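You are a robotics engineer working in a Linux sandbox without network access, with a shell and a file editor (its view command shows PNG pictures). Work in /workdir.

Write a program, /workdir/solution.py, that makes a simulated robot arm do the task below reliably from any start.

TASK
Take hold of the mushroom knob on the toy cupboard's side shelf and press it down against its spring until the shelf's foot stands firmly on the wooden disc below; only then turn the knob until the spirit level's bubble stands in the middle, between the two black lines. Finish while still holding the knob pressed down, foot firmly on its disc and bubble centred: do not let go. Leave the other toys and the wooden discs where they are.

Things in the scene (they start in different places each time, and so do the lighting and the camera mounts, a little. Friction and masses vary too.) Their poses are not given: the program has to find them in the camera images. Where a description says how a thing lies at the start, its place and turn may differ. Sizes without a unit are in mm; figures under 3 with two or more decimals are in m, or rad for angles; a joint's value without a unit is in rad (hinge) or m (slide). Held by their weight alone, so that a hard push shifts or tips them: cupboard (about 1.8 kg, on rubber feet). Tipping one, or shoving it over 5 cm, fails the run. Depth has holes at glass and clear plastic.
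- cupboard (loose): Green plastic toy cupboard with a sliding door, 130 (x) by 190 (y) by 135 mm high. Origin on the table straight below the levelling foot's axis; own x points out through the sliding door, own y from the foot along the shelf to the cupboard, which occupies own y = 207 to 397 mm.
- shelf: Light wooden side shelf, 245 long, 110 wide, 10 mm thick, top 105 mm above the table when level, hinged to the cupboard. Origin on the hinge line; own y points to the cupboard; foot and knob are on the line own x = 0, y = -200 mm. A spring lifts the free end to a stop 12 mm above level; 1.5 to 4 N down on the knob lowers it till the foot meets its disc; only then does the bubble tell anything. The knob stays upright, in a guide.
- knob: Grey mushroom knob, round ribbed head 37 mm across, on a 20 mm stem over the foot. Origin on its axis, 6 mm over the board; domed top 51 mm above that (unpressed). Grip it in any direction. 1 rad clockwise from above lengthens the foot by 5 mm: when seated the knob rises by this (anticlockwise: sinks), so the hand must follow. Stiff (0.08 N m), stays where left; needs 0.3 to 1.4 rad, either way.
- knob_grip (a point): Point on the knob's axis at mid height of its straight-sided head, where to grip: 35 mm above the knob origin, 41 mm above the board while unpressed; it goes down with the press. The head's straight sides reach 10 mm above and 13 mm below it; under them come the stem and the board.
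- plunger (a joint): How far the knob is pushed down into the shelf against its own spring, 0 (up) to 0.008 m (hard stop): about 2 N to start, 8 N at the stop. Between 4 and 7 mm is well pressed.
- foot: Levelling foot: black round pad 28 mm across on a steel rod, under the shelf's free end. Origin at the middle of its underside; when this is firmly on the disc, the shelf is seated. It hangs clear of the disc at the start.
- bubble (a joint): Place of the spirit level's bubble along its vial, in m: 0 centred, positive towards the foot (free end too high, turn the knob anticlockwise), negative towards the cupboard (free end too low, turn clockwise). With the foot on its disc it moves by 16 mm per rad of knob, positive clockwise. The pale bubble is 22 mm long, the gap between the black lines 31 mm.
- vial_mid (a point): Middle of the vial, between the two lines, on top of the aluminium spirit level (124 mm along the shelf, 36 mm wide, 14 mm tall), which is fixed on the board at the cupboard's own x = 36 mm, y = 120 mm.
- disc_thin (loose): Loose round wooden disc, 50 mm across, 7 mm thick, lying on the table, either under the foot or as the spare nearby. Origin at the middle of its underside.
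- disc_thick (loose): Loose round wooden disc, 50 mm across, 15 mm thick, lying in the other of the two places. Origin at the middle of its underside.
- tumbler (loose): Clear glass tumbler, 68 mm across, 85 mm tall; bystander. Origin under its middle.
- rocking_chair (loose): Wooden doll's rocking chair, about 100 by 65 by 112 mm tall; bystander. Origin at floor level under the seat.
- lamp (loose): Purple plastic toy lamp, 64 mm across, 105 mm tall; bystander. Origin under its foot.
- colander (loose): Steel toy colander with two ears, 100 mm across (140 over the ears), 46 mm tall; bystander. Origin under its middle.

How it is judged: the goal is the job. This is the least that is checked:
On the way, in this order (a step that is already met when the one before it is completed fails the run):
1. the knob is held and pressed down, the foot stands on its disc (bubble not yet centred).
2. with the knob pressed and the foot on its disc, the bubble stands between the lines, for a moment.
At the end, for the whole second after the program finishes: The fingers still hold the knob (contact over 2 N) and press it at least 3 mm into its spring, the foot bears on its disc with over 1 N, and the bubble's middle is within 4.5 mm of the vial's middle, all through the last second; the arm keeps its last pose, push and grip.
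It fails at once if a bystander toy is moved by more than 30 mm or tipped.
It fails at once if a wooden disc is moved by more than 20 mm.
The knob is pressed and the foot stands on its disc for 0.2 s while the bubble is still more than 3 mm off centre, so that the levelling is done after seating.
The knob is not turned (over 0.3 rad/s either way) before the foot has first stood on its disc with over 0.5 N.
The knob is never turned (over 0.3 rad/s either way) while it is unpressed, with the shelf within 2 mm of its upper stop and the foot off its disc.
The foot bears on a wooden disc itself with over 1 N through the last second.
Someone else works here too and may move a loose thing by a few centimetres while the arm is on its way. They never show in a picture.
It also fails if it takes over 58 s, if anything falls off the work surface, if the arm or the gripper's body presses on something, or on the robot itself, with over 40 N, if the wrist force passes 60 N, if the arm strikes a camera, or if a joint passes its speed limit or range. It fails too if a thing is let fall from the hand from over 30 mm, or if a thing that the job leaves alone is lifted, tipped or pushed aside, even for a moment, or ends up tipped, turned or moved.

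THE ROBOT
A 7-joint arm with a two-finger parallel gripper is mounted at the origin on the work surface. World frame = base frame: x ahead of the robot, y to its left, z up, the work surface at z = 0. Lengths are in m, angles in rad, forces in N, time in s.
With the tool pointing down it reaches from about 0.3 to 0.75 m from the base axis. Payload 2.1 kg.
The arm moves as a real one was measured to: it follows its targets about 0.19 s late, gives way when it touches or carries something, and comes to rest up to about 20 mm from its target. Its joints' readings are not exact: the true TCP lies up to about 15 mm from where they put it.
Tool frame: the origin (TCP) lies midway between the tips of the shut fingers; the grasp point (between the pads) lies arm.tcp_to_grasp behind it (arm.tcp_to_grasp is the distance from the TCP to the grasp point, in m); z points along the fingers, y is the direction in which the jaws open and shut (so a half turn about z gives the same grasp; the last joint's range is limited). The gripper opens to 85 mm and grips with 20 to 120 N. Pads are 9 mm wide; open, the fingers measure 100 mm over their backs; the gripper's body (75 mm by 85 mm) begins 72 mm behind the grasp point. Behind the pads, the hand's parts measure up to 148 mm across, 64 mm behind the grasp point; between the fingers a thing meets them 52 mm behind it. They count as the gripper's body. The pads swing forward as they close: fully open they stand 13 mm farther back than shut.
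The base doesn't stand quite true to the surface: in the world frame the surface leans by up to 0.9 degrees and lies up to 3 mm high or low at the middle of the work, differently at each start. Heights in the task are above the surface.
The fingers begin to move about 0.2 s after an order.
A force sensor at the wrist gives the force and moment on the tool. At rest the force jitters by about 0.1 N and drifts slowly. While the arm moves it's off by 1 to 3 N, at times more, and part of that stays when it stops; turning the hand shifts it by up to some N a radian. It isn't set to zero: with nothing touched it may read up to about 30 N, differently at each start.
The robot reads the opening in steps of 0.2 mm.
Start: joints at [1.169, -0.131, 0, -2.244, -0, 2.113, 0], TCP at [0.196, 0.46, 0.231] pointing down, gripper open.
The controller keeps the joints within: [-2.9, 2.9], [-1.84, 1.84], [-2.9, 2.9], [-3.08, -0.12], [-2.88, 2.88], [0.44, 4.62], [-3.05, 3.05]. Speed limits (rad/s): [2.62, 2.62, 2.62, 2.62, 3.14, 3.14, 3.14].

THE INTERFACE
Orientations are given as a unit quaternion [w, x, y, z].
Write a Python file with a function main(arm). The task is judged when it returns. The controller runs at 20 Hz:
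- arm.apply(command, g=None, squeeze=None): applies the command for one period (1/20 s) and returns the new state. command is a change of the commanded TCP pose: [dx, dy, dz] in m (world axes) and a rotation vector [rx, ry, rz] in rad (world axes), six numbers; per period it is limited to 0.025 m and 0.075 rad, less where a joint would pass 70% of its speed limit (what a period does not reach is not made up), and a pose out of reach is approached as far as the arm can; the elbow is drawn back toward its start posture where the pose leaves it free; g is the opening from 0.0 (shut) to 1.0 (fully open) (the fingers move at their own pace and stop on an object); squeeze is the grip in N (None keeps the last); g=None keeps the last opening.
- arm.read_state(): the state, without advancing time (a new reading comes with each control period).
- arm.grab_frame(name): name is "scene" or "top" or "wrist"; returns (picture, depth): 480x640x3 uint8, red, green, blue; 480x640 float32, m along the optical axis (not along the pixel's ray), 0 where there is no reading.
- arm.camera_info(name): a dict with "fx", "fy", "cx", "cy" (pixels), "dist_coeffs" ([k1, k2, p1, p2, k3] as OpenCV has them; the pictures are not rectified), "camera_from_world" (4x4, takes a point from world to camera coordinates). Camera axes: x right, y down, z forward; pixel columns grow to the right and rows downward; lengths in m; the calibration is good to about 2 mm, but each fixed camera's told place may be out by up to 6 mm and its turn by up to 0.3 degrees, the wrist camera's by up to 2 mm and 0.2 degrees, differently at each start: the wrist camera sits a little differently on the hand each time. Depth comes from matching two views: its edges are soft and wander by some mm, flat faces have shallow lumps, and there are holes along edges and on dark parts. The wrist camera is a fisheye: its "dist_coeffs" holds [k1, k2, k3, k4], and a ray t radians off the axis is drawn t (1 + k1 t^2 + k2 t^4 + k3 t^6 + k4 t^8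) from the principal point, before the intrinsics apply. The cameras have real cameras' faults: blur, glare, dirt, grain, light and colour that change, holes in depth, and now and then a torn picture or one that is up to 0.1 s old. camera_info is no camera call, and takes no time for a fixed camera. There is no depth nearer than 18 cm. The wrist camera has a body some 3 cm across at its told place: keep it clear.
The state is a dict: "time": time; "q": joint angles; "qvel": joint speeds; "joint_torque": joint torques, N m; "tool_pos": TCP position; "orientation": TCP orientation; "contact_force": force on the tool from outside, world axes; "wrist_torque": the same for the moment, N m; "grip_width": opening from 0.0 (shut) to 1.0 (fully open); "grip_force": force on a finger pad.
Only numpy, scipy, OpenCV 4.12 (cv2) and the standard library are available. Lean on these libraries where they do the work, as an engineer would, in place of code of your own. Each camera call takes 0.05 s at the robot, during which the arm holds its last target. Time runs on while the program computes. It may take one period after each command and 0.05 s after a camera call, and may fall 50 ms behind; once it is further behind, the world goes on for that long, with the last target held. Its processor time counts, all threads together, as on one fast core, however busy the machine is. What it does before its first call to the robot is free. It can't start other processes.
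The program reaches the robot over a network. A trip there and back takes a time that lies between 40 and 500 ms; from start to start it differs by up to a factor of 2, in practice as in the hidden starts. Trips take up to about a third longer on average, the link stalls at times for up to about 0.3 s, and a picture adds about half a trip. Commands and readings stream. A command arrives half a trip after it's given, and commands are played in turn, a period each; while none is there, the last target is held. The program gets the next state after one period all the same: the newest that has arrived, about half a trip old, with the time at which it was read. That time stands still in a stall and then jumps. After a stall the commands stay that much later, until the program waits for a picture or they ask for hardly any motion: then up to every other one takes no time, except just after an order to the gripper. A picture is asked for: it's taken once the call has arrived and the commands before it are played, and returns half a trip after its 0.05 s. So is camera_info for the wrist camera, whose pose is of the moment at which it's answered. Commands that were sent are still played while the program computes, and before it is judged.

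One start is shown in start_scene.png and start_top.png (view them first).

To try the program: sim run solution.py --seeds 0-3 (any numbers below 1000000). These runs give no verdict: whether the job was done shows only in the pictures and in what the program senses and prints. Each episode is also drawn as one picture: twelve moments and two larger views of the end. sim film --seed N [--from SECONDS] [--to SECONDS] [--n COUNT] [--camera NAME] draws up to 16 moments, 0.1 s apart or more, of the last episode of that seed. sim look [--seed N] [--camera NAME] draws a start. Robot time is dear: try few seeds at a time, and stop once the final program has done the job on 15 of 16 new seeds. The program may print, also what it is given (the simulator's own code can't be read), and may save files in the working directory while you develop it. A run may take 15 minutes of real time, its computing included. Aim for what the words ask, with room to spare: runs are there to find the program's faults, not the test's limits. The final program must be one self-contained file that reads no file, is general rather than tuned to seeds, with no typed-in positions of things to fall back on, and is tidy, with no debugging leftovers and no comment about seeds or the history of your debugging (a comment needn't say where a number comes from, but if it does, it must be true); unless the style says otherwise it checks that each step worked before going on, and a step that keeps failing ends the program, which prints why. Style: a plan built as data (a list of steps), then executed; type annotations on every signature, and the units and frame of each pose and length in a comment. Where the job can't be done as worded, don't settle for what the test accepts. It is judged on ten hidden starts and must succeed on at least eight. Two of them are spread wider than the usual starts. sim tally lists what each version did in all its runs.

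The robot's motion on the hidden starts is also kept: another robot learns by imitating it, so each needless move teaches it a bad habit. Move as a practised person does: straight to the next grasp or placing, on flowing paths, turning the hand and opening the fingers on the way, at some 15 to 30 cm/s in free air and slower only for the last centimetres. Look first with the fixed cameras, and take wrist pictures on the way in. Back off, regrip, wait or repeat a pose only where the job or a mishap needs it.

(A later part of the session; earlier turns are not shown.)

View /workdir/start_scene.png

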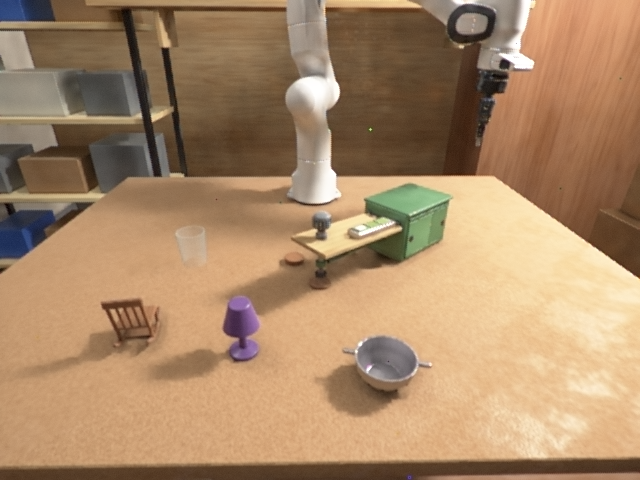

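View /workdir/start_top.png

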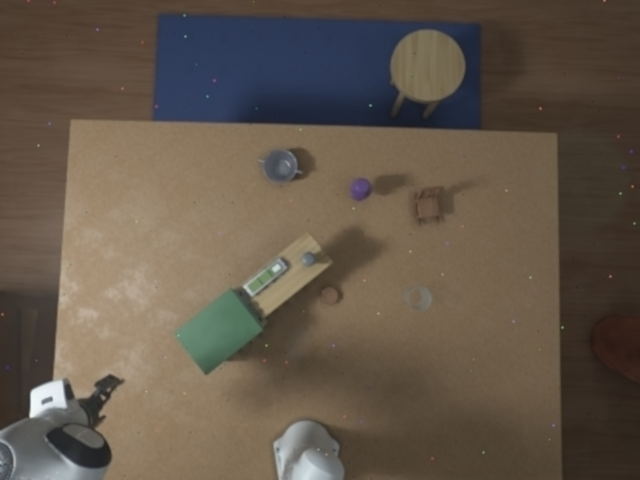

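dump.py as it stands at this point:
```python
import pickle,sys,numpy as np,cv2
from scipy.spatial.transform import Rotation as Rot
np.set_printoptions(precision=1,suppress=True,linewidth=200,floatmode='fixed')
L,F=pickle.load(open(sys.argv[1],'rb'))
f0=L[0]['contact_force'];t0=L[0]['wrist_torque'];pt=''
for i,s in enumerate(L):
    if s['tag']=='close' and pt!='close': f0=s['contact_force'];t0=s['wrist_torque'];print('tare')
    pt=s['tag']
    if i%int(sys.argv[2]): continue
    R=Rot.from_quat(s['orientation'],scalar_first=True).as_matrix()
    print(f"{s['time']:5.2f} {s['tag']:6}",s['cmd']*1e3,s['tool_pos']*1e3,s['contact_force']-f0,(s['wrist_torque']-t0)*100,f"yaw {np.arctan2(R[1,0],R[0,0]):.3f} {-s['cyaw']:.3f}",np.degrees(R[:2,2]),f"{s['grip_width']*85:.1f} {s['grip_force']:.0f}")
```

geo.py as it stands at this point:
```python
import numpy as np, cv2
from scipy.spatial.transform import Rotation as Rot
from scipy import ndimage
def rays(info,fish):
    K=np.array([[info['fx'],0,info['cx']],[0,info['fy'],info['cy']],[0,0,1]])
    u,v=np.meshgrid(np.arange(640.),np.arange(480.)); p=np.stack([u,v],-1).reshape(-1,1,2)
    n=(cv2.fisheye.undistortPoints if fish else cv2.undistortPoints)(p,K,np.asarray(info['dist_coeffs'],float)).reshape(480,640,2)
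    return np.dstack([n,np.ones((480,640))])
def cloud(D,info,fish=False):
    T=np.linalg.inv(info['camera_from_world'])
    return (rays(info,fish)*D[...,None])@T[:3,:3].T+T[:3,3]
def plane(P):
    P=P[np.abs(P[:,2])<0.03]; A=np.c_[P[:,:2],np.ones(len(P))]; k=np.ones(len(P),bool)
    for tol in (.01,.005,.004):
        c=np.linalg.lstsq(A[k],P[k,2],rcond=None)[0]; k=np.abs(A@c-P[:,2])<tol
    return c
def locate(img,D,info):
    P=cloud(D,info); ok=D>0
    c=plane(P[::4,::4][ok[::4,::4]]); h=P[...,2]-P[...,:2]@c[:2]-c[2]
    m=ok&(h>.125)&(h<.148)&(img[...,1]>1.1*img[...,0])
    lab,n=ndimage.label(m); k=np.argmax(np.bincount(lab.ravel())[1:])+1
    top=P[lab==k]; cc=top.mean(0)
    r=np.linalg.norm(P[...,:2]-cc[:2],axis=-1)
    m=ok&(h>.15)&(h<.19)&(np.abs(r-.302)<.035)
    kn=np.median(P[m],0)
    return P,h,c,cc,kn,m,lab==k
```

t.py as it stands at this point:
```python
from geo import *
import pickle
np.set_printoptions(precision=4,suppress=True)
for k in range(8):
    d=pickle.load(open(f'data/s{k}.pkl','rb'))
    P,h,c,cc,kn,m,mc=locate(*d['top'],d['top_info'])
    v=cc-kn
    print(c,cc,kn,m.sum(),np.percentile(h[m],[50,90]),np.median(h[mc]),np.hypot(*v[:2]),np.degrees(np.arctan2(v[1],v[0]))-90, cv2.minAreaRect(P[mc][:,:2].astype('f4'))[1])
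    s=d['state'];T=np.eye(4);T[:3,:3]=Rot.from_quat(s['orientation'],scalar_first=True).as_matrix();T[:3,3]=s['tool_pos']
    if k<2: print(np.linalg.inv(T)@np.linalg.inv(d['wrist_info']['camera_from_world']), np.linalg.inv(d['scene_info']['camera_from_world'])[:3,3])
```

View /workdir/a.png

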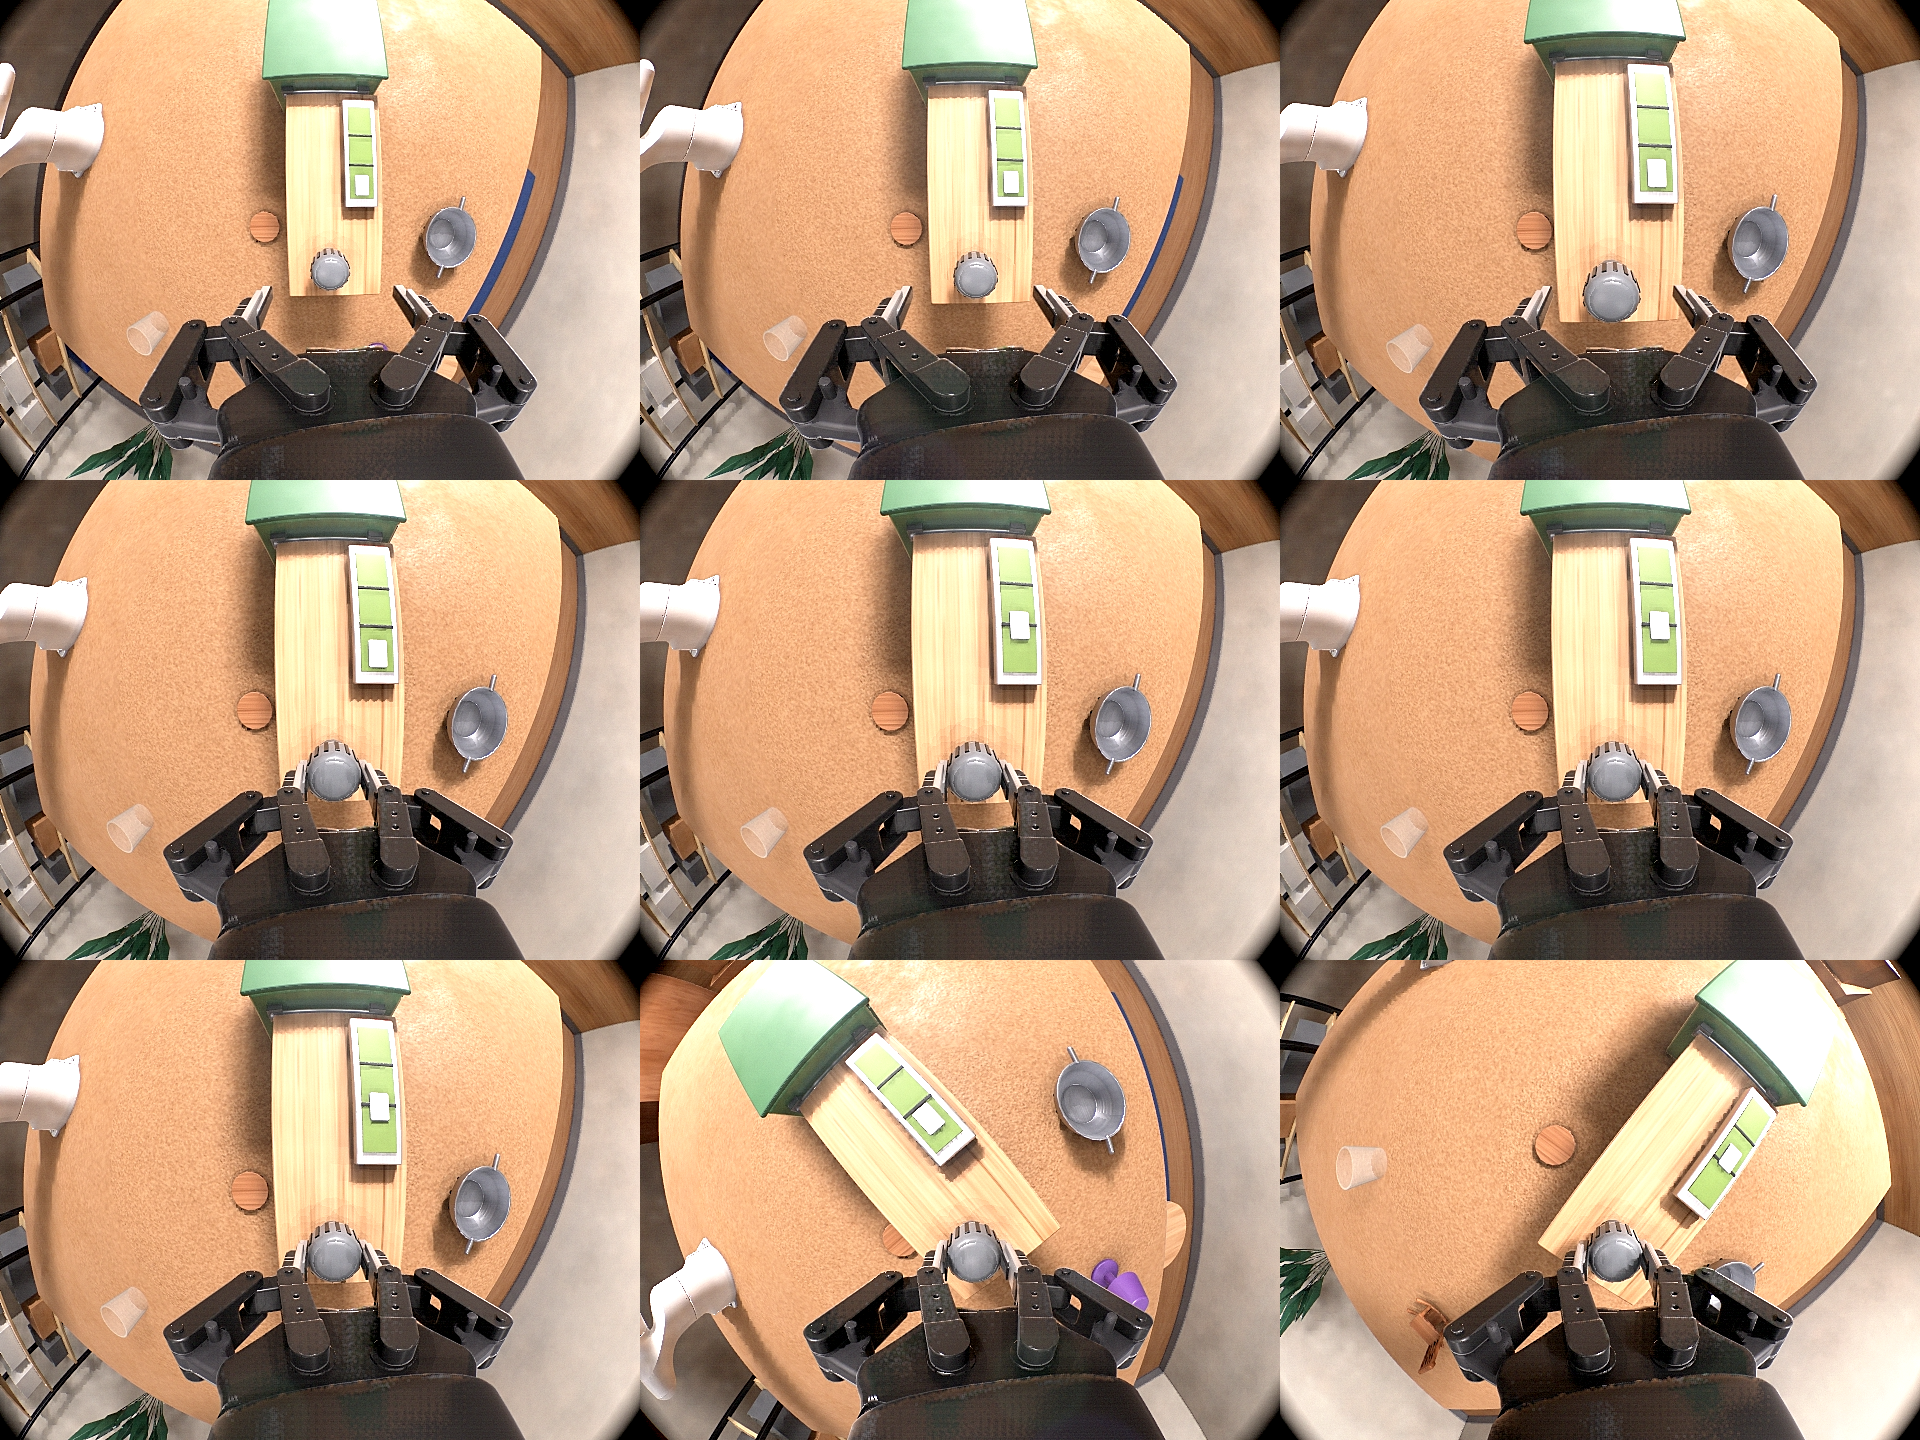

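```bash
cd /workdir; python3 dump.py data/e9.pkl 6 | awk 'NR%1==0' | cut -c1-150; cat > t.py <<'E'
from geo import *
import pickle
np.set_printoptions(precision=4,suppress=True)
rows=[]
for e in ('e8','e9'):
    L,F=pickle.load(open(f'data/{e}.pkl','rb'))
    W=[f for f in F if f[0]=='wrist'];r=[]
    for w in W[:3]:
        img,D=w[2];P=cloud(D,w[3],True);ok=D>0
        tp=w[4]['tool_pos']
        c=plane(P[::4,::4][(ok&(np.linalg.norm(P[...,:2]-tp[:2],axis=-1)<.35))[::4,::4]]);h=P[...,2]-P[...,:2]@c[:2]-c[2]
        m=ok&(h>.15)&(h<.2)&(np.linalg.norm(P[...,:2]-tp[:2],axis=-1)<.06)
        print(c,m.sum(),P[m].mean(0),np.percentile(h[m],[50,90,99]))
        col=cv2.applyColorMap(np.clip((h-.1)/.08*255,0,255).astype('u1'),cv2.COLORMAP_TURBO);col[~ok]=0
        r+=[cv2.resize(x[220:330,280:390],None,fx=3,fy=3,interpolation=0) for x in (img[...,::-1],col)]
    rows.append(np.hstack(r))
    # profile
    q=P[m]-P[m].mean(0);cv=np.zeros((330,1980,3),'u1')
    m2=ok&(h>.11)&(h<.2)&(np.linalg.norm(P[...,:2]-P[m].mean(0)[:2],axis=-1)<.03)
    R=Rot.from_quat(w[4]['orientation'],scalar_first=True).as_matrix();q=(P[m2]-P[m].mean(0))@R
    for j,(a,b) in enumerate([(0,1),(0,2),(1,2)]):
        s=np.abs(q[:,3-a-b])<.005 if j else q[:,2]<.02
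        for p in q[s]: cv2.circle(cv,(int(330+660*j+p[a]*7000),int((165 if j==0 else 60)+p[b]*7000)),1,(255,255,255))
        cv2.line(cv,(330+660*j,0),(330+660*j,330),(0,0,255))
    rows.append(cv)
cv2.imwrite('a.png',np.vstack(rows))
E
python3 t.py
```

View /workdir/a.png

```text
 0.51 go     [196.0 460.0 231.0] [195.3 459.7 228.3] [0.0 0.0 0.0] [0.0 0.0 0.0] yaw 1.169 1.169 [-0.1 -0.3] 84.9 0
 0.81 go     [200.2 453.6 230.9] [195.3 459.7 228.3] [-0.1 -0.2 -0.1] [-0.5 -1.3  1.5] yaw 1.169 1.140 [-0.1 -0.3] 84.9 0
 1.11 go     [219.0 425.0 230.6] [200.5 456.2 227.0] [-0.7  0.4 -0.2] [3.4 2.2 1.0] yaw 1.151 1.013 [-0.3 -0.4] 84.9 0
 1.41 go     [256.7 367.9 229.9] [221.6 431.6 222.7] [ 0.1  0.7 -0.5] [ 7.5  1.1 -1.3] yaw 1.024 0.757 [-0.8 -0.9] 84.9 0
 1.71 go     [311.1 285.3 228.9] [263.0 373.9 223.2] [-1.0  0.0 -0.7] [ 9.1  1.5 -0.9] yaw 0.767 0.387 [-1.0 -0.9] 84.9 0
 2.01 go     [375.7 187.2 227.7] [320.1 287.3 223.8] [-0.3 -0.0 -0.6] [12.8 -0.1 -4.7] yaw 0.399 -0.052 [-0.9 -0.6] 84.9 0
 2.31 go     [441.9  86.6 226.5] [380.4 184.0 223.6] [0.8 0.0 0.4] [12.1 -4.5 -1.4] yaw -0.035 -0.501 [-1.0 -0.2] 84.9 0
 2.60 go     [500.6  -2.4 225.5] [430.9  84.3 225.0] [-1.3  0.4  0.4] [12.6 -5.7  4.5] yaw -0.465 -0.900 [-0.5  0.7] 84.9 0
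 2.91 go     [544.3 -68.8 224.7] [487.4  -7.2 225.9] [-0.9 -0.5 -0.2] [ 15.6 -10.7  12.1] yaw -0.868 -1.197 [-0.1  0.0] 84.9 0
 3.21 go     [ 569.3 -106.7  224.2] [534.7 -71.6 221.9] [ 0.3 -0.3 -1.5] [ 14.7 -17.2  19.5] yaw -1.163 -1.366 [ 0.3 -0.3] 84.9 0
 3.51 go     [ 577.5 -119.1  224.1] [ 564.5 -110.7  218.0] [-1.2  0.3 -0.1] [ 17.3 -18.6  23.0] yaw -1.334 -1.422 [ 0.7 -0.8] 84.9 0
 4.14 go     [ 577.8 -119.6  224.1] [ 576.2 -122.8  217.6] [-0.9  0.9 -0.2] [ 19.7 -17.5  24.0] yaw -1.399 -1.424 [ 0.5 -0.9] 84.9 0
 4.44 go     [ 577.8 -119.6  224.1] [ 576.4 -122.0  217.4] [-1.0  0.5 -0.2] [ 19.3 -17.5  23.6] yaw -1.400 -1.424 [ 0.5 -0.8] 84.9 0
 4.73 go     [ 577.8 -119.6  224.1] [ 576.8 -121.4  217.1] [-0.9  0.5 -0.2] [ 19.2 -17.4  23.6] yaw -1.401 -1.424 [ 0.6 -0.5] 84.9 0
 5.47 near   [ 577.8 -119.6  224.1] [ 577.5 -120.1  216.7] [-0.9  0.7  0.1] [ 15.5 -18.0  24.0] yaw -1.403 -1.424 [ 0.6 -0.1] 84.9 0
 5.78 near   [ 580.3 -122.8  219.2] [ 577.6 -119.8  216.6] [-1.0  0.8  0.1] [ 17.6 -16.7  24.4] yaw -1.403 -1.424 [ 0.6 -0.1] 84.9 0
 6.08 near   [ 585.9 -129.9  208.1] [ 577.0 -121.9  213.9] [-0.8  0.4  0.5] [ 16.9 -15.7  24.1] yaw -1.407 -1.424 [0.4 0.1] 84.9 0
 6.38 near   [ 588.3 -133.0  203.2] [ 578.0 -128.2  203.8] [-1.2  0.7 -0.3] [ 14.6 -19.7  23.7] yaw -1.417 -1.424 [-0.4  0.1] 84.9 0
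 6.67 near   [ 588.3 -133.0  203.1] [ 580.2 -131.1  197.6] [-0.8  0.5  0.2] [ 16.1 -21.1  23.7] yaw -1.420 -1.424 [-0.8  0.2] 84.9 0
 6.97 near   [ 588.3 -133.0  203.1] [ 581.4 -130.4  198.0] [-0.8  0.7  0.0] [ 15.8 -20.7  24.7] yaw -1.419 -1.424 [-0.7  0.3] 84.9 0
 7.28 near   [ 588.3 -133.0  203.1] [ 581.6 -129.9  197.9] [-0.7  0.4 -0.2] [ 15.6 -20.4  26.5] yaw -1.419 -1.424 [-0.7  0.5] 84.9 0
 7.96 down   [ 588.5 -133.2  201.9] [ 581.7 -129.8  197.8] [-0.8  0.4 -0.1] [ 14.1 -20.3  24.3] yaw -1.418 -1.424 [-0.7  0.6] 84.9 0
 8.27 down   [ 590.9 -135.0  183.7] [ 581.6 -129.8  197.2] [-1.1  0.6  0.1] [ 15.7 -19.0  23.2] yaw -1.417 -1.424 [-0.7  0.6] 84.9 0
 8.57 down   [ 593.9 -137.3  160.3] [ 585.9 -132.4  182.8] [-0.9  0.6 -0.1] [ 15.3 -19.9  23.1] yaw -1.419 -1.424 [-0.7  0.5] 84.9 0
 8.87 down   [ 594.6 -137.8  155.4] [ 590.8 -135.6  157.0] [-1.1  0.3 -0.4] [ 16.0 -20.8  25.0] yaw -1.422 -1.424 [-1.0  0.4] 84.9 0
 9.17 down   [ 594.6 -137.8  155.4] [ 591.6 -135.9  150.6] [-0.9  0.3 -0.2] [ 15.1 -21.3  24.8] yaw -1.422 -1.424 [-1.1  0.5] 84.9 0
 9.47 servo  [ 593.7 -137.5  155.3] [ 591.7 -135.8  150.6] [-0.7  0.6 -0.0] [ 15.6 -21.3  23.9] yaw -1.421 -1.424 [-1.0  0.5] 84.9 0
 9.77 servo  [ 591.9 -136.9  155.1] [ 591.7 -135.8  150.5] [-0.7  0.5  0.2] [ 15.8 -20.8  24.2] yaw -1.419 -1.424 [-1.0  0.5] 84.9 0
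10.07 servo  [ 590.1 -136.4  154.9] [ 591.6 -135.7  150.4] [-0.8  0.6 -0.1] [ 14.8 -21.4  25.0] yaw -1.418 -1.424 [-1.1  0.5] 84.9 0
10.37 servo  [ 588.4 -135.9  154.9] [ 591.1 -135.5  149.6] [-0.8  0.4 -0.0] [ 15.5 -22.0  23.5] yaw -1.417 -1.424 [-1.1  0.5] 84.9 0
10.67 servo  [ 587.1 -135.5  155.5] [ 590.3 -135.2  148.3] [-0.8  0.7  0.0] [ 15.8 -20.0  25.2] yaw -1.416 -1.424 [-1.2  0.6] 84.9 0
10.97 servo  [ 586.1 -135.2  156.5] [ 589.8 -135.1  147.8] [-0.6  0.6 -0.0] [ 16.0 -20.5  25.0] yaw -1.415 -1.424 [-1.2  0.6] 84.9 0
11.27 servo  [ 585.3 -135.0  157.5] [ 589.1 -134.9  148.8] [-0.7  0.5 -0.3] [ 15.1 -21.8  23.9] yaw -1.414 -1.424 [-1.1  0.6] 84.9 0
tare
11.88 close  [ 585.2 -135.0  157.6] [ 588.2 -134.6  150.1] [-0.0  0.2  0.0] [0.6 1.0 0.2] yaw -1.413 -1.424 [-1.1  0.6] 84.9 0
12.18 close  [ 585.2 -135.0  157.6] [ 588.2 -134.6  150.0] [-0.0  0.0 -0.1] [ 0.3  1.3 -0.4] yaw -1.413 -1.424 [-1.1  0.6] 50.5 0
12.48 close  [ 585.2 -135.0  157.6] [ 588.3 -134.6  150.4] [0.1 0.0 0.0] [  0.1 -14.1  -0.6] yaw -1.413 -1.424 [-1.0  0.6] 34.4 32
12.78 close  [ 585.2 -135.0  157.6] [ 588.3 -134.6  150.4] [0.1 0.1 0.1] [ -1.3 -12.9  -2.9] yaw -1.412 -1.424 [-1.0  0.6] 34.4 32
13.08 close  [ 585.2 -135.0  157.6] [ 588.3 -134.6  150.4] [0.1 0.1 0.2] [ -2.8 -12.6  -2.8] yaw -1.412 -1.424 [-1.0  0.6] 34.4 32
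13.89 press  [ 585.2 -135.0  155.6] [ 588.3 -134.6  150.3] [0.2 0.1 0.1] [ -1.2 -11.3  -4.3] yaw -1.412 -1.424 [-1.0  0.6] 34.4 32
14.19 press  [ 585.2 -135.0  153.2] [ 588.4 -134.6  150.1] [-0.2  0.2  1.9] [ 1.6  2.7 -1.8] yaw -1.412 -1.424 [-1.0  0.6] 34.4 32
14.49 press  [ 585.2 -135.0  150.8] [ 588.4 -134.7  149.5] [-0.3  0.3  2.1] [ 2.1  4.3 -1.4] yaw -1.411 -1.424 [-0.9  0.6] 34.4 32
14.79 press  [ 585.2 -135.0  148.4] [ 588.3 -134.6  148.2] [0.2 0.1 2.1] [ 2.0 -1.0 -3.5] yaw -1.411 -1.424 [-0.8  0.6] 34.4 32
15.40 press  [ 585.2 -135.0  146.0] [ 588.1 -134.6  146.5] [0.4 0.1 2.2] [-0.5 -8.1 -3.7] yaw -1.411 -1.424 [-0.7  0.6] 34.4 32
15.70 press  [ 585.2 -135.0  143.6] [ 588.1 -134.6  145.7] [ 0.3 -0.2  2.1] [ -1.0 -11.8  -3.5] yaw -1.411 -1.424 [-0.6  0.5] 34.4 32
16.00 press  [ 585.2 -135.0  141.2] [ 588.0 -134.6  144.6] [ 0.5 -0.2  2.3] [ -3.1 -14.7  -4.8] yaw -1.411 -1.424 [-0.5  0.5] 34.4 32
16.29 press  [ 585.2 -135.0  138.8] [ 587.8 -134.6  143.4] [0.8 0.1 2.6] [ -4.6 -18.2  -3.9] yaw -1.411 -1.424 [-0.4  0.5] 34.4 32
16.98 press  [ 585.2 -135.0  136.4] [ 587.6 -134.7  141.4] [ 1.1 -0.2  2.6] [ -6.2 -24.7  -6.4] yaw -1.411 -1.424 [-0.3  0.5] 34.4 32
17.27 press  [ 585.2 -135.0  134.0] [ 587.6 -134.7  140.6] [ 1.0 -0.1  3.0] [ -6.9 -26.7  -5.6] yaw -1.411 -1.424 [-0.2  0.4] 34.4 32
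17.57 press  [ 585.2 -135.0  131.6] [ 587.6 -135.1  138.4] [ 1.2 -0.3  2.9] [ -9.2 -24.2  -4.2] yaw -1.411 -1.424 [-0.2  0.4] 34.4 32
17.88 press  [ 585.2 -135.0  129.2] [ 587.7 -135.4  136.2] [ 1.3 -0.4  3.1] [-10.6 -25.2  -3.1] yaw -1.411 -1.424 [-0.2  0.4] 34.4 32
18.48 press  [ 585.2 -135.0  126.8] [ 587.7 -135.8  132.5] [ 1.2 -0.7  3.3] [-10.8 -23.3  -2.8] yaw -1.412 -1.424 [-0.2  0.4] 34.4 32
18.79 press  [ 585.2 -135.0  124.4] [ 587.7 -135.8  132.0] [ 1.1 -0.8  3.4] [-13.2 -22.5  -2.2] yaw -1.412 -1.424 [-0.2  0.4] 34.4 32
19.08 press  [ 585.2 -135.0  122.0] [ 587.8 -135.9  130.4] [ 1.1 -0.9  4.2] [-10.2 -17.2  -2.8] yaw -1.412 -1.424 [-0.2  0.4] 34.4 32
19.38 press  [ 585.2 -135.0  119.6] [ 587.8 -135.9  129.5] [ 1.1 -0.7  4.9] [-6.3 -9.7 -1.4] yaw -1.412 -1.424 [-0.1  0.4] 34.4 32
20.01 press  [ 585.2 -135.0  117.2] [ 587.8 -135.8  127.7] [ 0.6 -0.5  6.1] [-4.4  2.1 -2.6] yaw -1.411 -1.424 [-0.1  0.4] 34.4 32
20.31 press  [ 585.2 -135.0  114.8] [ 587.8 -135.8  127.6] [ 0.4 -0.6  6.8] [-3.3  9.4 -2.7] yaw -1.412 -1.424 [-0.1  0.3] 34.4 32
20.61 press  [ 585.2 -135.0  112.4] [ 587.9 -135.9  127.5] [-0.1 -0.5  8.3] [ 2.7 25.8 -1.6] yaw -1.411 -1.424 [-0.0  0.3] 34.4 32
20.91 press  [ 585.2 -135.0  110.0] [ 587.9 -135.9  127.5] [-0.6 -0.6 10.0] [ 5.6 41.3 -0.3] yaw -1.411 -1.424 [-0.0  0.3] 34.4 32
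21.21 press  [ 585.2 -135.0  107.6] [ 588.0 -135.9  127.4] [-0.9 -0.4 11.8] [12.0 59.2 -0.4] yaw -1.411 -1.424 [-0.0  0.3] 34.4 32
21.82 press  [ 585.2 -135.0  107.6] [ 588.0 -136.0  127.4] [-1.2 -0.2 12.8] [13.6 70.4 -0.8] yaw -1.411 -1.424 [0.0 0.3] 34.4 33
22.62 back   [ 585.2 -135.0  108.4] [ 588.0 -135.9  127.4] [-1.3 -0.4 12.8] [14.7 70.6 -0.5] yaw -1.411 -1.424 [0.0 0.3] 34.4 33
22.93 back   [ 585.2 -135.0  110.8] [ 588.0 -136.0  127.4] [-1.1 -0.3 12.7] [13.2 70.5  0.3] yaw -1.411 -1.424 [0.0 0.3] 34.4 33
23.23 back   [ 585.2 -135.0  113.2] [ 588.0 -135.9  127.4] [-1.1 -0.3 12.8] [13.9 71.7  0.6] yaw -1.411 -1.424 [0.0 0.3] 34.4 33
23.52 back   [ 585.2 -135.0  115.6] [ 588.0 -135.9  127.4] [-1.0 -0.3 12.2] [11.5 68.6 -1.2] yaw -1.411 -1.424 [0.0 0.3] 34.4 33
23.82 back   [ 585.2 -135.0  118.0] [ 588.0 -136.0  127.5] [-1.2 -0.3 11.2] [10.7 62.9 -1.4] yaw -1.411 -1.424 [0.0 0.3] 34.4 32
24.12 back   [ 585.2 -135.0  120.4] [ 588.0 -136.0  127.5] [-0.4 -0.6  9.7] [ 6.6 41.4  0.1] yaw -1.411 -1.424 [0.0 0.3] 34.4 32
24.43 back   [ 585.2 -135.0  122.8] [ 588.1 -136.0  127.6] [-0.3 -0.5  8.5] [ 3.0 39.8 -1.3] yaw -1.411 -1.424 [0.0 0.3] 34.4 32
24.73 back   [ 585.2 -135.0  125.2] [ 588.1 -136.0  127.6] [-0.2 -0.4  7.3] [ 1.9 35.7 -0.7] yaw -1.411 -1.424 [0.0 0.3] 34.4 32
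25.03 back   [ 585.2 -135.0  126.4] [ 588.1 -136.0  127.7] [-0.1 -0.5  6.2] [-0.2 31.3 -1.1] yaw -1.411 -1.424 [0.0 0.3] 34.4 32
25.33 back   [ 585.2 -135.0  126.4] [ 588.1 -136.1  127.9] [-0.1 -0.4  6.3] [ 0.8 33.3  1.8] yaw -1.411 -1.424 [0.1 0.3] 34.4 32
26.14 cw     [ 585.2 -135.0  126.5] [ 588.2 -136.1  127.9] [-0.1 -0.5  6.1] [ 0.5 33.5 -1.3] yaw -1.411 -1.449 [0.1 0.3] 34.4 32
26.44 cw     [ 585.2 -135.0  127.3] [ 588.2 -136.1  127.9] [-0.2 -0.2  6.1] [ 7.5 30.6  9.0] yaw -1.440 -1.607 [0.1 0.3] 34.4 32
26.74 cw     [ 585.2 -135.0  128.6] [ 588.4 -136.1  128.6] [-0.9  0.1  6.6] [25.9 40.3 12.4] yaw -1.599 -1.861 [0.1 0.3] 34.4 32
27.05 cw     [ 585.2 -135.0  129.6] [ 588.9 -135.8  129.8] [-1.7  1.3  6.8] [39.2 66.2 17.3] yaw -1.834 -2.064 [0.2 0.1] 34.4 32
27.34 cw     [ 585.2 -135.0  129.9] [ 589.1 -135.9  130.6] [-1.5  1.7  6.8] [63.9 68.8 20.3] yaw -1.986 -2.124 [ 0.2 -0.1] 34.4 32
27.63 cw     [ 585.2 -135.0  129.9] [ 589.3 -135.7  131.1] [-2.0  1.8  6.9] [69.2 78.1 21.6] yaw -2.082 -2.124 [ 0.2 -0.2] 34.4 32
27.93 cw     [ 585.2 -135.0  129.9] [ 589.3 -135.7  131.1] [-1.9  2.0  7.1] [69.6 77.2 20.7] yaw -2.095 -2.124 [ 0.2 -0.2] 34.4 32
28.86 ccw    [ 585.2 -135.0  129.9] [ 589.3 -135.7  131.2] [-1.9  1.8  7.1] [70.2 76.6 21.4] yaw -2.097 -2.121 [ 0.3 -0.2] 34.4 32
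29.14 ccw    [ 585.2 -135.0  129.6] [ 589.3 -135.7  131.2] [-2.0  1.8  7.0] [69.3 77.3 22.1] yaw -2.097 -2.063 [ 0.2 -0.2] 34.4 32
29.45 ccw    [ 585.2 -135.0  128.8] [ 589.5 -134.9  131.1] [-1.9  0.8  6.2] [28.8 73.4  2.7] yaw -2.064 -1.896 [ 0.3 -0.2] 34.4 32
29.75 ccw    [ 585.2 -135.0  127.4] [ 589.3 -135.3  130.9] [-1.6  0.4  5.9] [19.5 69.1  0.9] yaw -1.900 -1.631 [0.3 0.1] 34.4 32
30.04 ccw    [ 585.2 -135.0  125.9] [ 588.8 -135.6  130.5] [-0.6  0.1  5.3] [ 9.4 50.4 -4.5] yaw -1.652 -1.320 [0.3 0.2] 34.4 32
30.35 ccw    [ 585.2 -135.0  124.4] [ 588.3 -136.2  130.2] [ 0.8 -0.7  4.3] [ -7.0  24.4 -11.7] yaw -1.338 -1.032 [0.2 0.1] 34.4 32
30.65 ccw    [ 585.2 -135.0  123.4] [ 587.8 -136.7  129.4] [ 1.1 -0.7  4.3] [-20.9   0.0 -18.2] yaw -1.055 -0.828 [0.1 0.1] 34.4 32
30.95 ccw    [ 585.2 -135.0  123.0] [ 587.5 -136.9  128.7] [ 2.0 -1.7  3.3] [-33.4 -16.9 -23.0] yaw -0.854 -0.736 [0.0 0.1] 34.4 32
31.25 ccw    [ 585.2 -135.0  122.9] [ 587.4 -137.0  128.4] [ 2.1 -1.5  3.6] [-39.9 -24.0 -24.9] yaw -0.761 -0.724 [0.0 0.0] 34.4 32
31.55 ccw    [ 585.2 -135.0  122.9] [ 587.4 -137.0  128.4] [ 2.0 -2.0  3.6] [-42.3 -21.7 -25.1] yaw -0.744 -0.724 [0.0 0.0] 34.4 32
31.85 ccw    [ 585.2 -135.0  122.9] [ 587.4 -137.0  128.4] [ 1.8 -1.7  3.5] [-41.7 -22.3 -24.1] yaw -0.742 -0.724 [0.0 0.0] 34.4 32
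[ 0.0177 -0.0055 -0.    ] 1270 [ 0.6252 -0.0075  0.1811] [0.1722 0.1738 0.1746]
[ 0.0186 -0.0056 -0.0007] 1254 [ 0.624  -0.0078  0.1812] [0.1723 0.1737 0.1746]
[ 0.019  -0.0079 -0.0011] 1607 [ 0.6234 -0.008   0.181 ] [0.1723 0.1738 0.183 ]
[ 0.0043 -0.0178  0.002 ] 1308 [ 0.5881 -0.1334  0.177 ] [0.1727 0.1742 0.1752]
[ 0.0053 -0.018   0.0012] 1316 [ 0.5873 -0.1332  0.177 ] [0.1728 0.1743 0.1753]
[ 0.0053 -0.0198  0.0009] 1527 [ 0.5874 -0.134   0.1776] [0.173  0.1743 0.1862]
```

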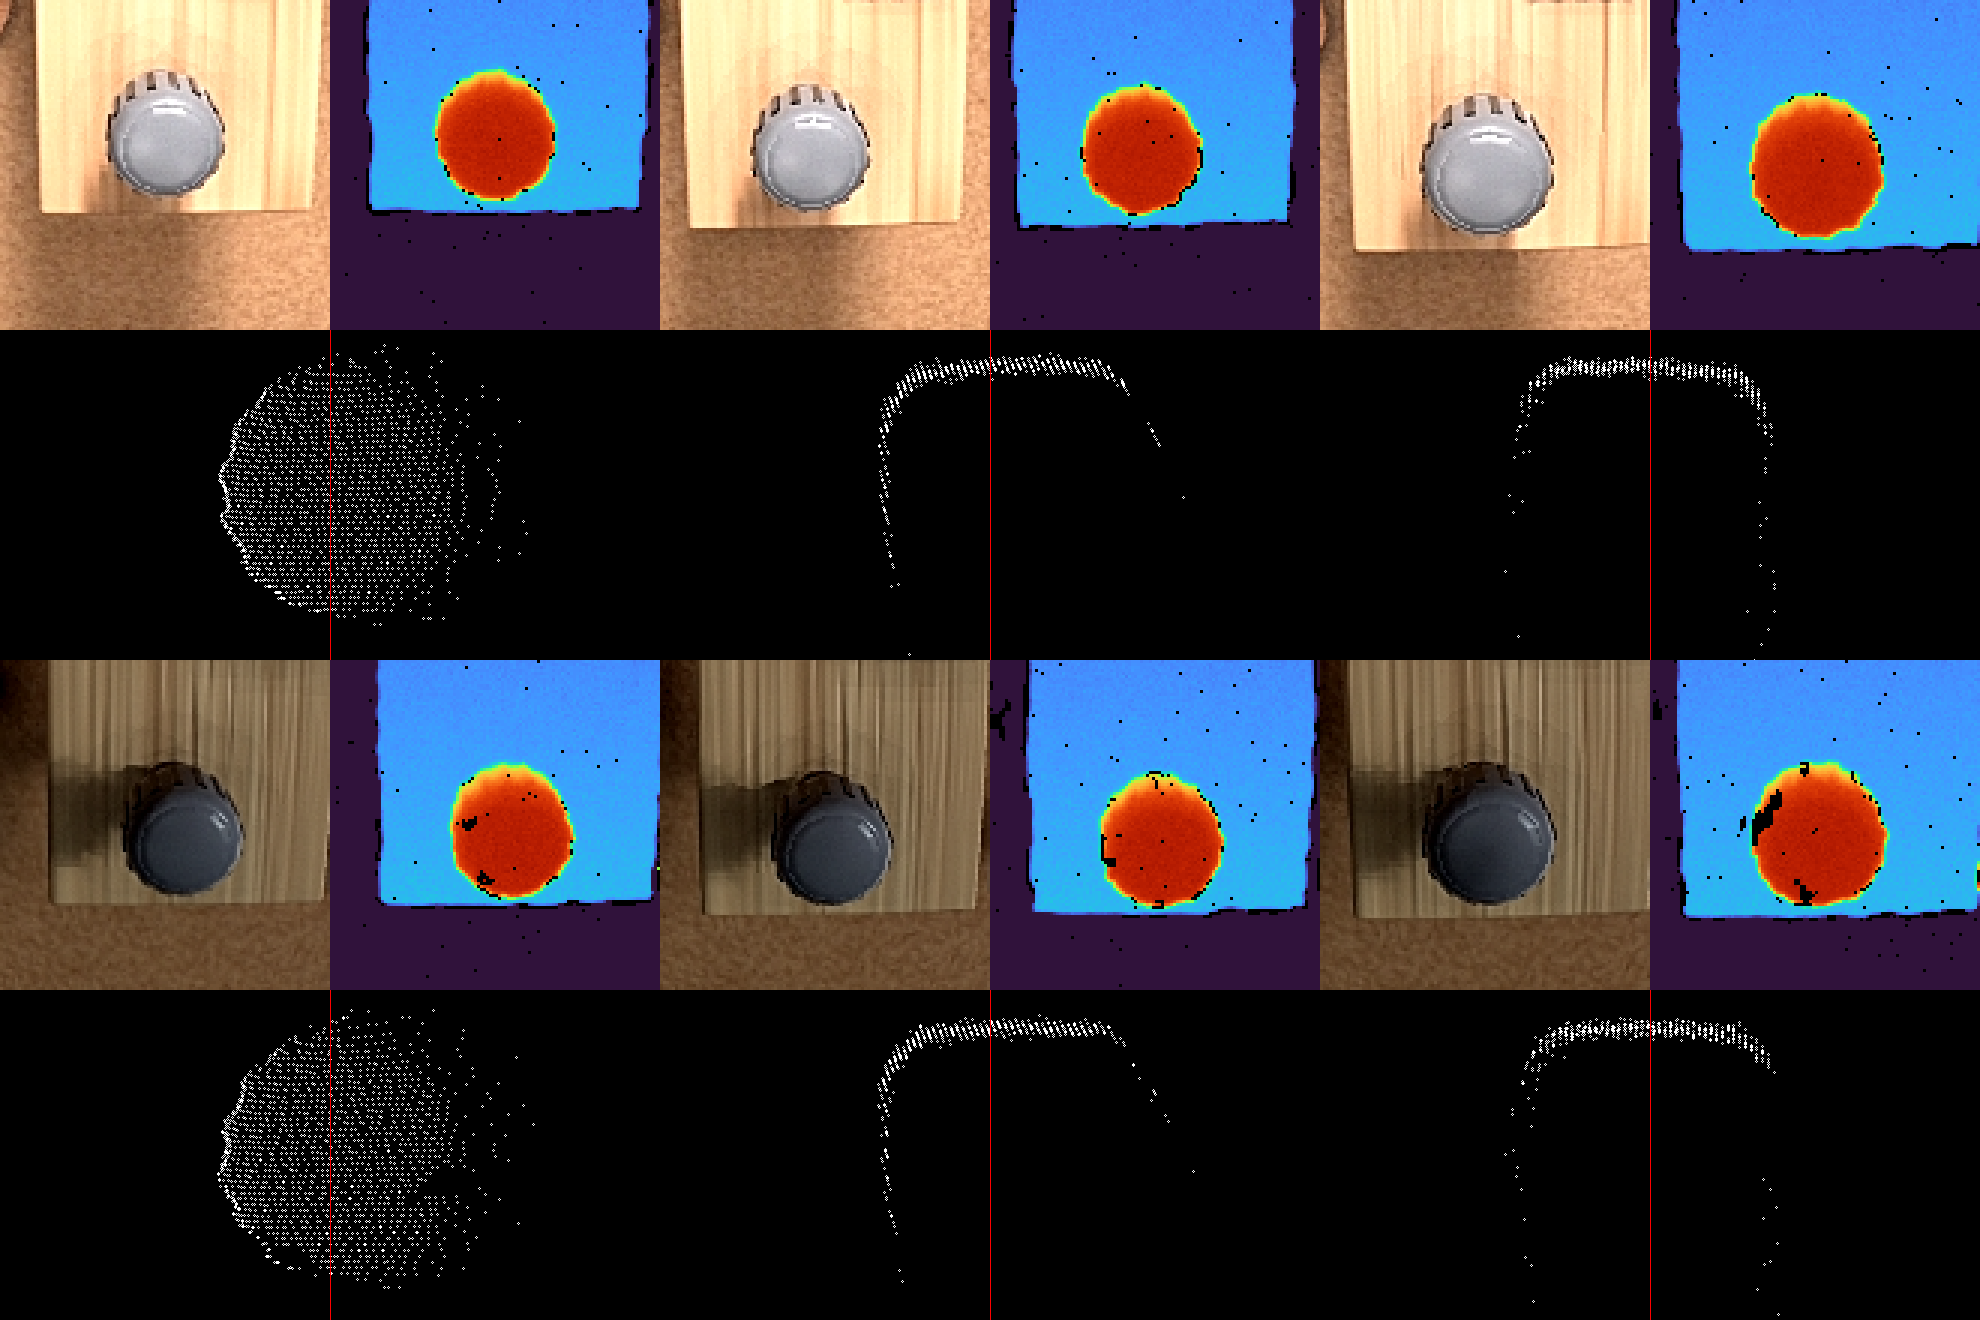

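```bash
cd /workdir; cat > t.py <<'E'
from geo import *
import pickle
np.set_printoptions(precision=4,suppress=True)
def fit(P,tols):
    A=np.c_[P[:,:2],np.ones(len(P))]; k=np.ones(len(P),bool)
    for tol in tols:
        c=np.linalg.lstsq(A[k],P[k,2],rcond=None)[0]; k=np.abs(A@c-P[:,2])<tol
    return c,k.sum(),np.std((A@c-P[:,2])[k])
for e,kn,yaw in (('e8',[.624,-.008],24),('e9',[.5875,-.1335],8.4)):
    L,F=pickle.load(open(f'data/{e}.pkl','rb'))
    W=[f for f in F if f[0]=='wrist'];rows=[]
    a=np.radians(yaw);R=np.array([[np.cos(a),-np.sin(a),0],[np.sin(a),np.cos(a),0],[0,0,1]])
    for w in W:
        img,D=w[2];P=(cloud(D,w[3],True)-np.r_[kn,0])@R;ok=D>0
        tp=w[4]['tool_pos']
        c=plane(P[::4,::4][(ok&(np.linalg.norm(P[...,:2],axis=-1)<.35))[::4,::4]]);h=P[...,2]-P[...,:2]@c[:2]-c[2]
        m=ok&(P[...,0]>-.045)&(P[...,0]<.008)&(P[...,1]>.025)&(P[...,1]<.18)&(h>.09)&(h<.13)
        b,n,sd=fit(P[m],(.004,.002,.002))
        if w is W[0]: f0=w[4]['contact_force']
        print(f"{w[1]:6} z {tp[2]*1e3:.1f} Fz {w[4]['contact_force'][2]-f0[2]:.1f} table {c[2]*1e3:.1f} board {b[2]*1e3:.1f} h {(b[2]-c[2])*1e3:.1f} tcp-board {(tp[2]-b[2])*1e3:.1f} slope*200 {(c[1]-b[1])*200:.1f} n {n} sd {sd*1e3:.2f} ymax {P[m][:,1].max():.3f}",c[:2])
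        col=cv2.applyColorMap(np.clip((h-.09)/.04*255,0,255).astype('u1'),cv2.COLORMAP_TURBO);col[~ok]=0
        rows.append(np.vstack([img[:360,160:480,::-1],col[:360,160:480]]))
cv2.imwrite('a.png',np.hstack([rows[i] for i in (4,6,8,-3,-2,-1)]))
E
python3 t.py
```

View /workdir/a.png

```text
go     z 228.8 Fz 0.0 table 11.0 board 127.8 h 116.7 tcp-board 101.0 slope*200 11.8 n 6049 sd 0.71 ymax 0.180 [ 0.014  -0.0122]
go     z 227.8 Fz 0.0 table 11.0 board 127.7 h 116.7 tcp-board 100.1 slope*200 11.7 n 6065 sd 0.71 ymax 0.180 [ 0.0147 -0.0127]
near   z 201.7 Fz -0.0 table 10.8 board 127.5 h 116.7 tcp-board 74.2 slope*200 11.8 n 7141 sd 0.69 ymax 0.180 [ 0.0141 -0.0149]
servo  z 152.7 Fz -0.3 table 11.3 board 128.2 h 116.8 tcp-board 24.5 slope*200 12.0 n 10032 sd 0.67 ymax 0.178 [ 0.0153 -0.0148]
close  z 153.6 Fz 0.0 table 10.7 board 127.5 h 116.8 tcp-board 26.1 slope*200 11.9 n 10329 sd 0.67 ymax 0.180 [ 0.0145 -0.0145]
press  z 149.7 Fz 1.9 table 10.0 board 124.3 h 114.3 tcp-board 25.4 slope*200 9.4 n 9579 sd 0.67 ymax 0.168 [ 0.0153 -0.0152]
press  z 144.5 Fz 3.0 table 10.1 board 119.9 h 109.7 tcp-board 24.7 slope*200 5.0 n 8373 sd 0.65 ymax 0.145 [ 0.0152 -0.0153]
press  z 140.5 Fz 5.7 table 10.1 board 119.7 h 109.6 tcp-board 20.8 slope*200 4.9 n 7185 sd 0.65 ymax 0.120 [ 0.0143 -0.0146]
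press  z 139.9 Fz 11.9 table 10.5 board 120.1 h 109.6 tcp-board 19.8 slope*200 5.0 n 6878 sd 0.65 ymax 0.116 [ 0.0141 -0.0144]
press  z 139.9 Fz 12.4 table 10.5 board 120.0 h 109.6 tcp-board 19.9 slope*200 4.8 n 6891 sd 0.65 ymax 0.115 [ 0.014  -0.0145]
back   z 141.0 Fz 5.3 table 10.7 board 120.3 h 109.6 tcp-board 20.7 slope*200 5.0 n 7045 sd 0.66 ymax 0.121 [ 0.0144 -0.0148]
cw     z 143.9 Fz 5.8 table 10.8 board 123.8 h 113.0 tcp-board 20.1 slope*200 8.2 n 9592 sd 0.65 ymax 0.180 [ 0.0138 -0.0129]
ccw    z 141.6 Fz 2.8 table 10.6 board 117.1 h 106.5 tcp-board 24.5 slope*200 1.6 n 8352 sd 0.66 ymax 0.169 [ 0.0155 -0.016 ]
go     z 217.4 Fz 0.0 table 7.0 board 124.0 h 117.0 tcp-board 93.4 slope*200 11.9 n 6419 sd 0.70 ymax 0.180 [ 0.0017 -0.0183]
go     z 216.7 Fz 0.2 table 6.7 board 123.8 h 117.1 tcp-board 92.9 slope*200 12.0 n 6452 sd 0.70 ymax 0.180 [ 0.0026 -0.0185]
near   z 197.8 Fz 0.2 table 6.6 board 123.6 h 117.0 tcp-board 74.2 slope*200 11.9 n 7209 sd 0.68 ymax 0.180 [ 0.0024 -0.0203]
servo  z 150.0 Fz -0.0 table 7.1 board 124.2 h 117.1 tcp-board 25.8 slope*200 12.0 n 10351 sd 0.66 ymax 0.180 [ 0.003  -0.0204]
close  z 150.3 Fz -0.0 table 6.5 board 123.6 h 117.1 tcp-board 26.8 slope*200 11.9 n 10421 sd 0.68 ymax 0.180 [ 0.0024 -0.0203]
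press  z 146.6 Fz 1.9 table 5.8 board 120.5 h 114.7 tcp-board 26.1 slope*200 9.7 n 9965 sd 0.67 ymax 0.177 [ 0.0033 -0.0208]
press  z 141.4 Fz 2.4 table 5.8 board 116.0 h 110.2 tcp-board 25.4 slope*200 5.1 n 8740 sd 0.66 ymax 0.150 [ 0.0034 -0.0208]
press  z 132.7 Fz 3.2 table 5.2 board 108.3 h 103.1 tcp-board 24.5 slope*200 -1.7 n 7141 sd 0.65 ymax 0.122 [ 0.0021 -0.0203]
press  z 127.7 Fz 5.9 table 5.9 board 106.8 h 100.9 tcp-board 20.9 slope*200 -3.9 n 5815 sd 0.65 ymax 0.100 [ 0.0024 -0.0202]
press  z 127.4 Fz 12.6 table 6.3 board 107.2 h 100.9 tcp-board 20.2 slope*200 -3.8 n 5563 sd 0.65 ymax 0.097 [ 0.0021 -0.0201]
press  z 127.4 Fz 12.6 table 6.2 board 107.2 h 100.9 tcp-board 20.2 slope*200 -3.8 n 5569 sd 0.66 ymax 0.096 [ 0.002  -0.0201]
back   z 127.9 Fz 5.9 table 6.4 board 107.4 h 101.0 tcp-board 20.5 slope*200 -3.8 n 5631 sd 0.64 ymax 0.098 [ 0.0022 -0.0202]
cw     z 131.2 Fz 6.9 table 6.5 board 110.7 h 104.2 tcp-board 20.5 slope*200 -0.6 n 8138 sd 0.64 ymax 0.163 [ 0.0015 -0.0196]
ccw    z 128.4 Fz 3.3 table 6.4 board 104.4 h 98.0 tcp-board 24.0 slope*200 -6.9 n 6630 sd 0.65 ymax 0.132 [ 0.0033 -0.0202]
```

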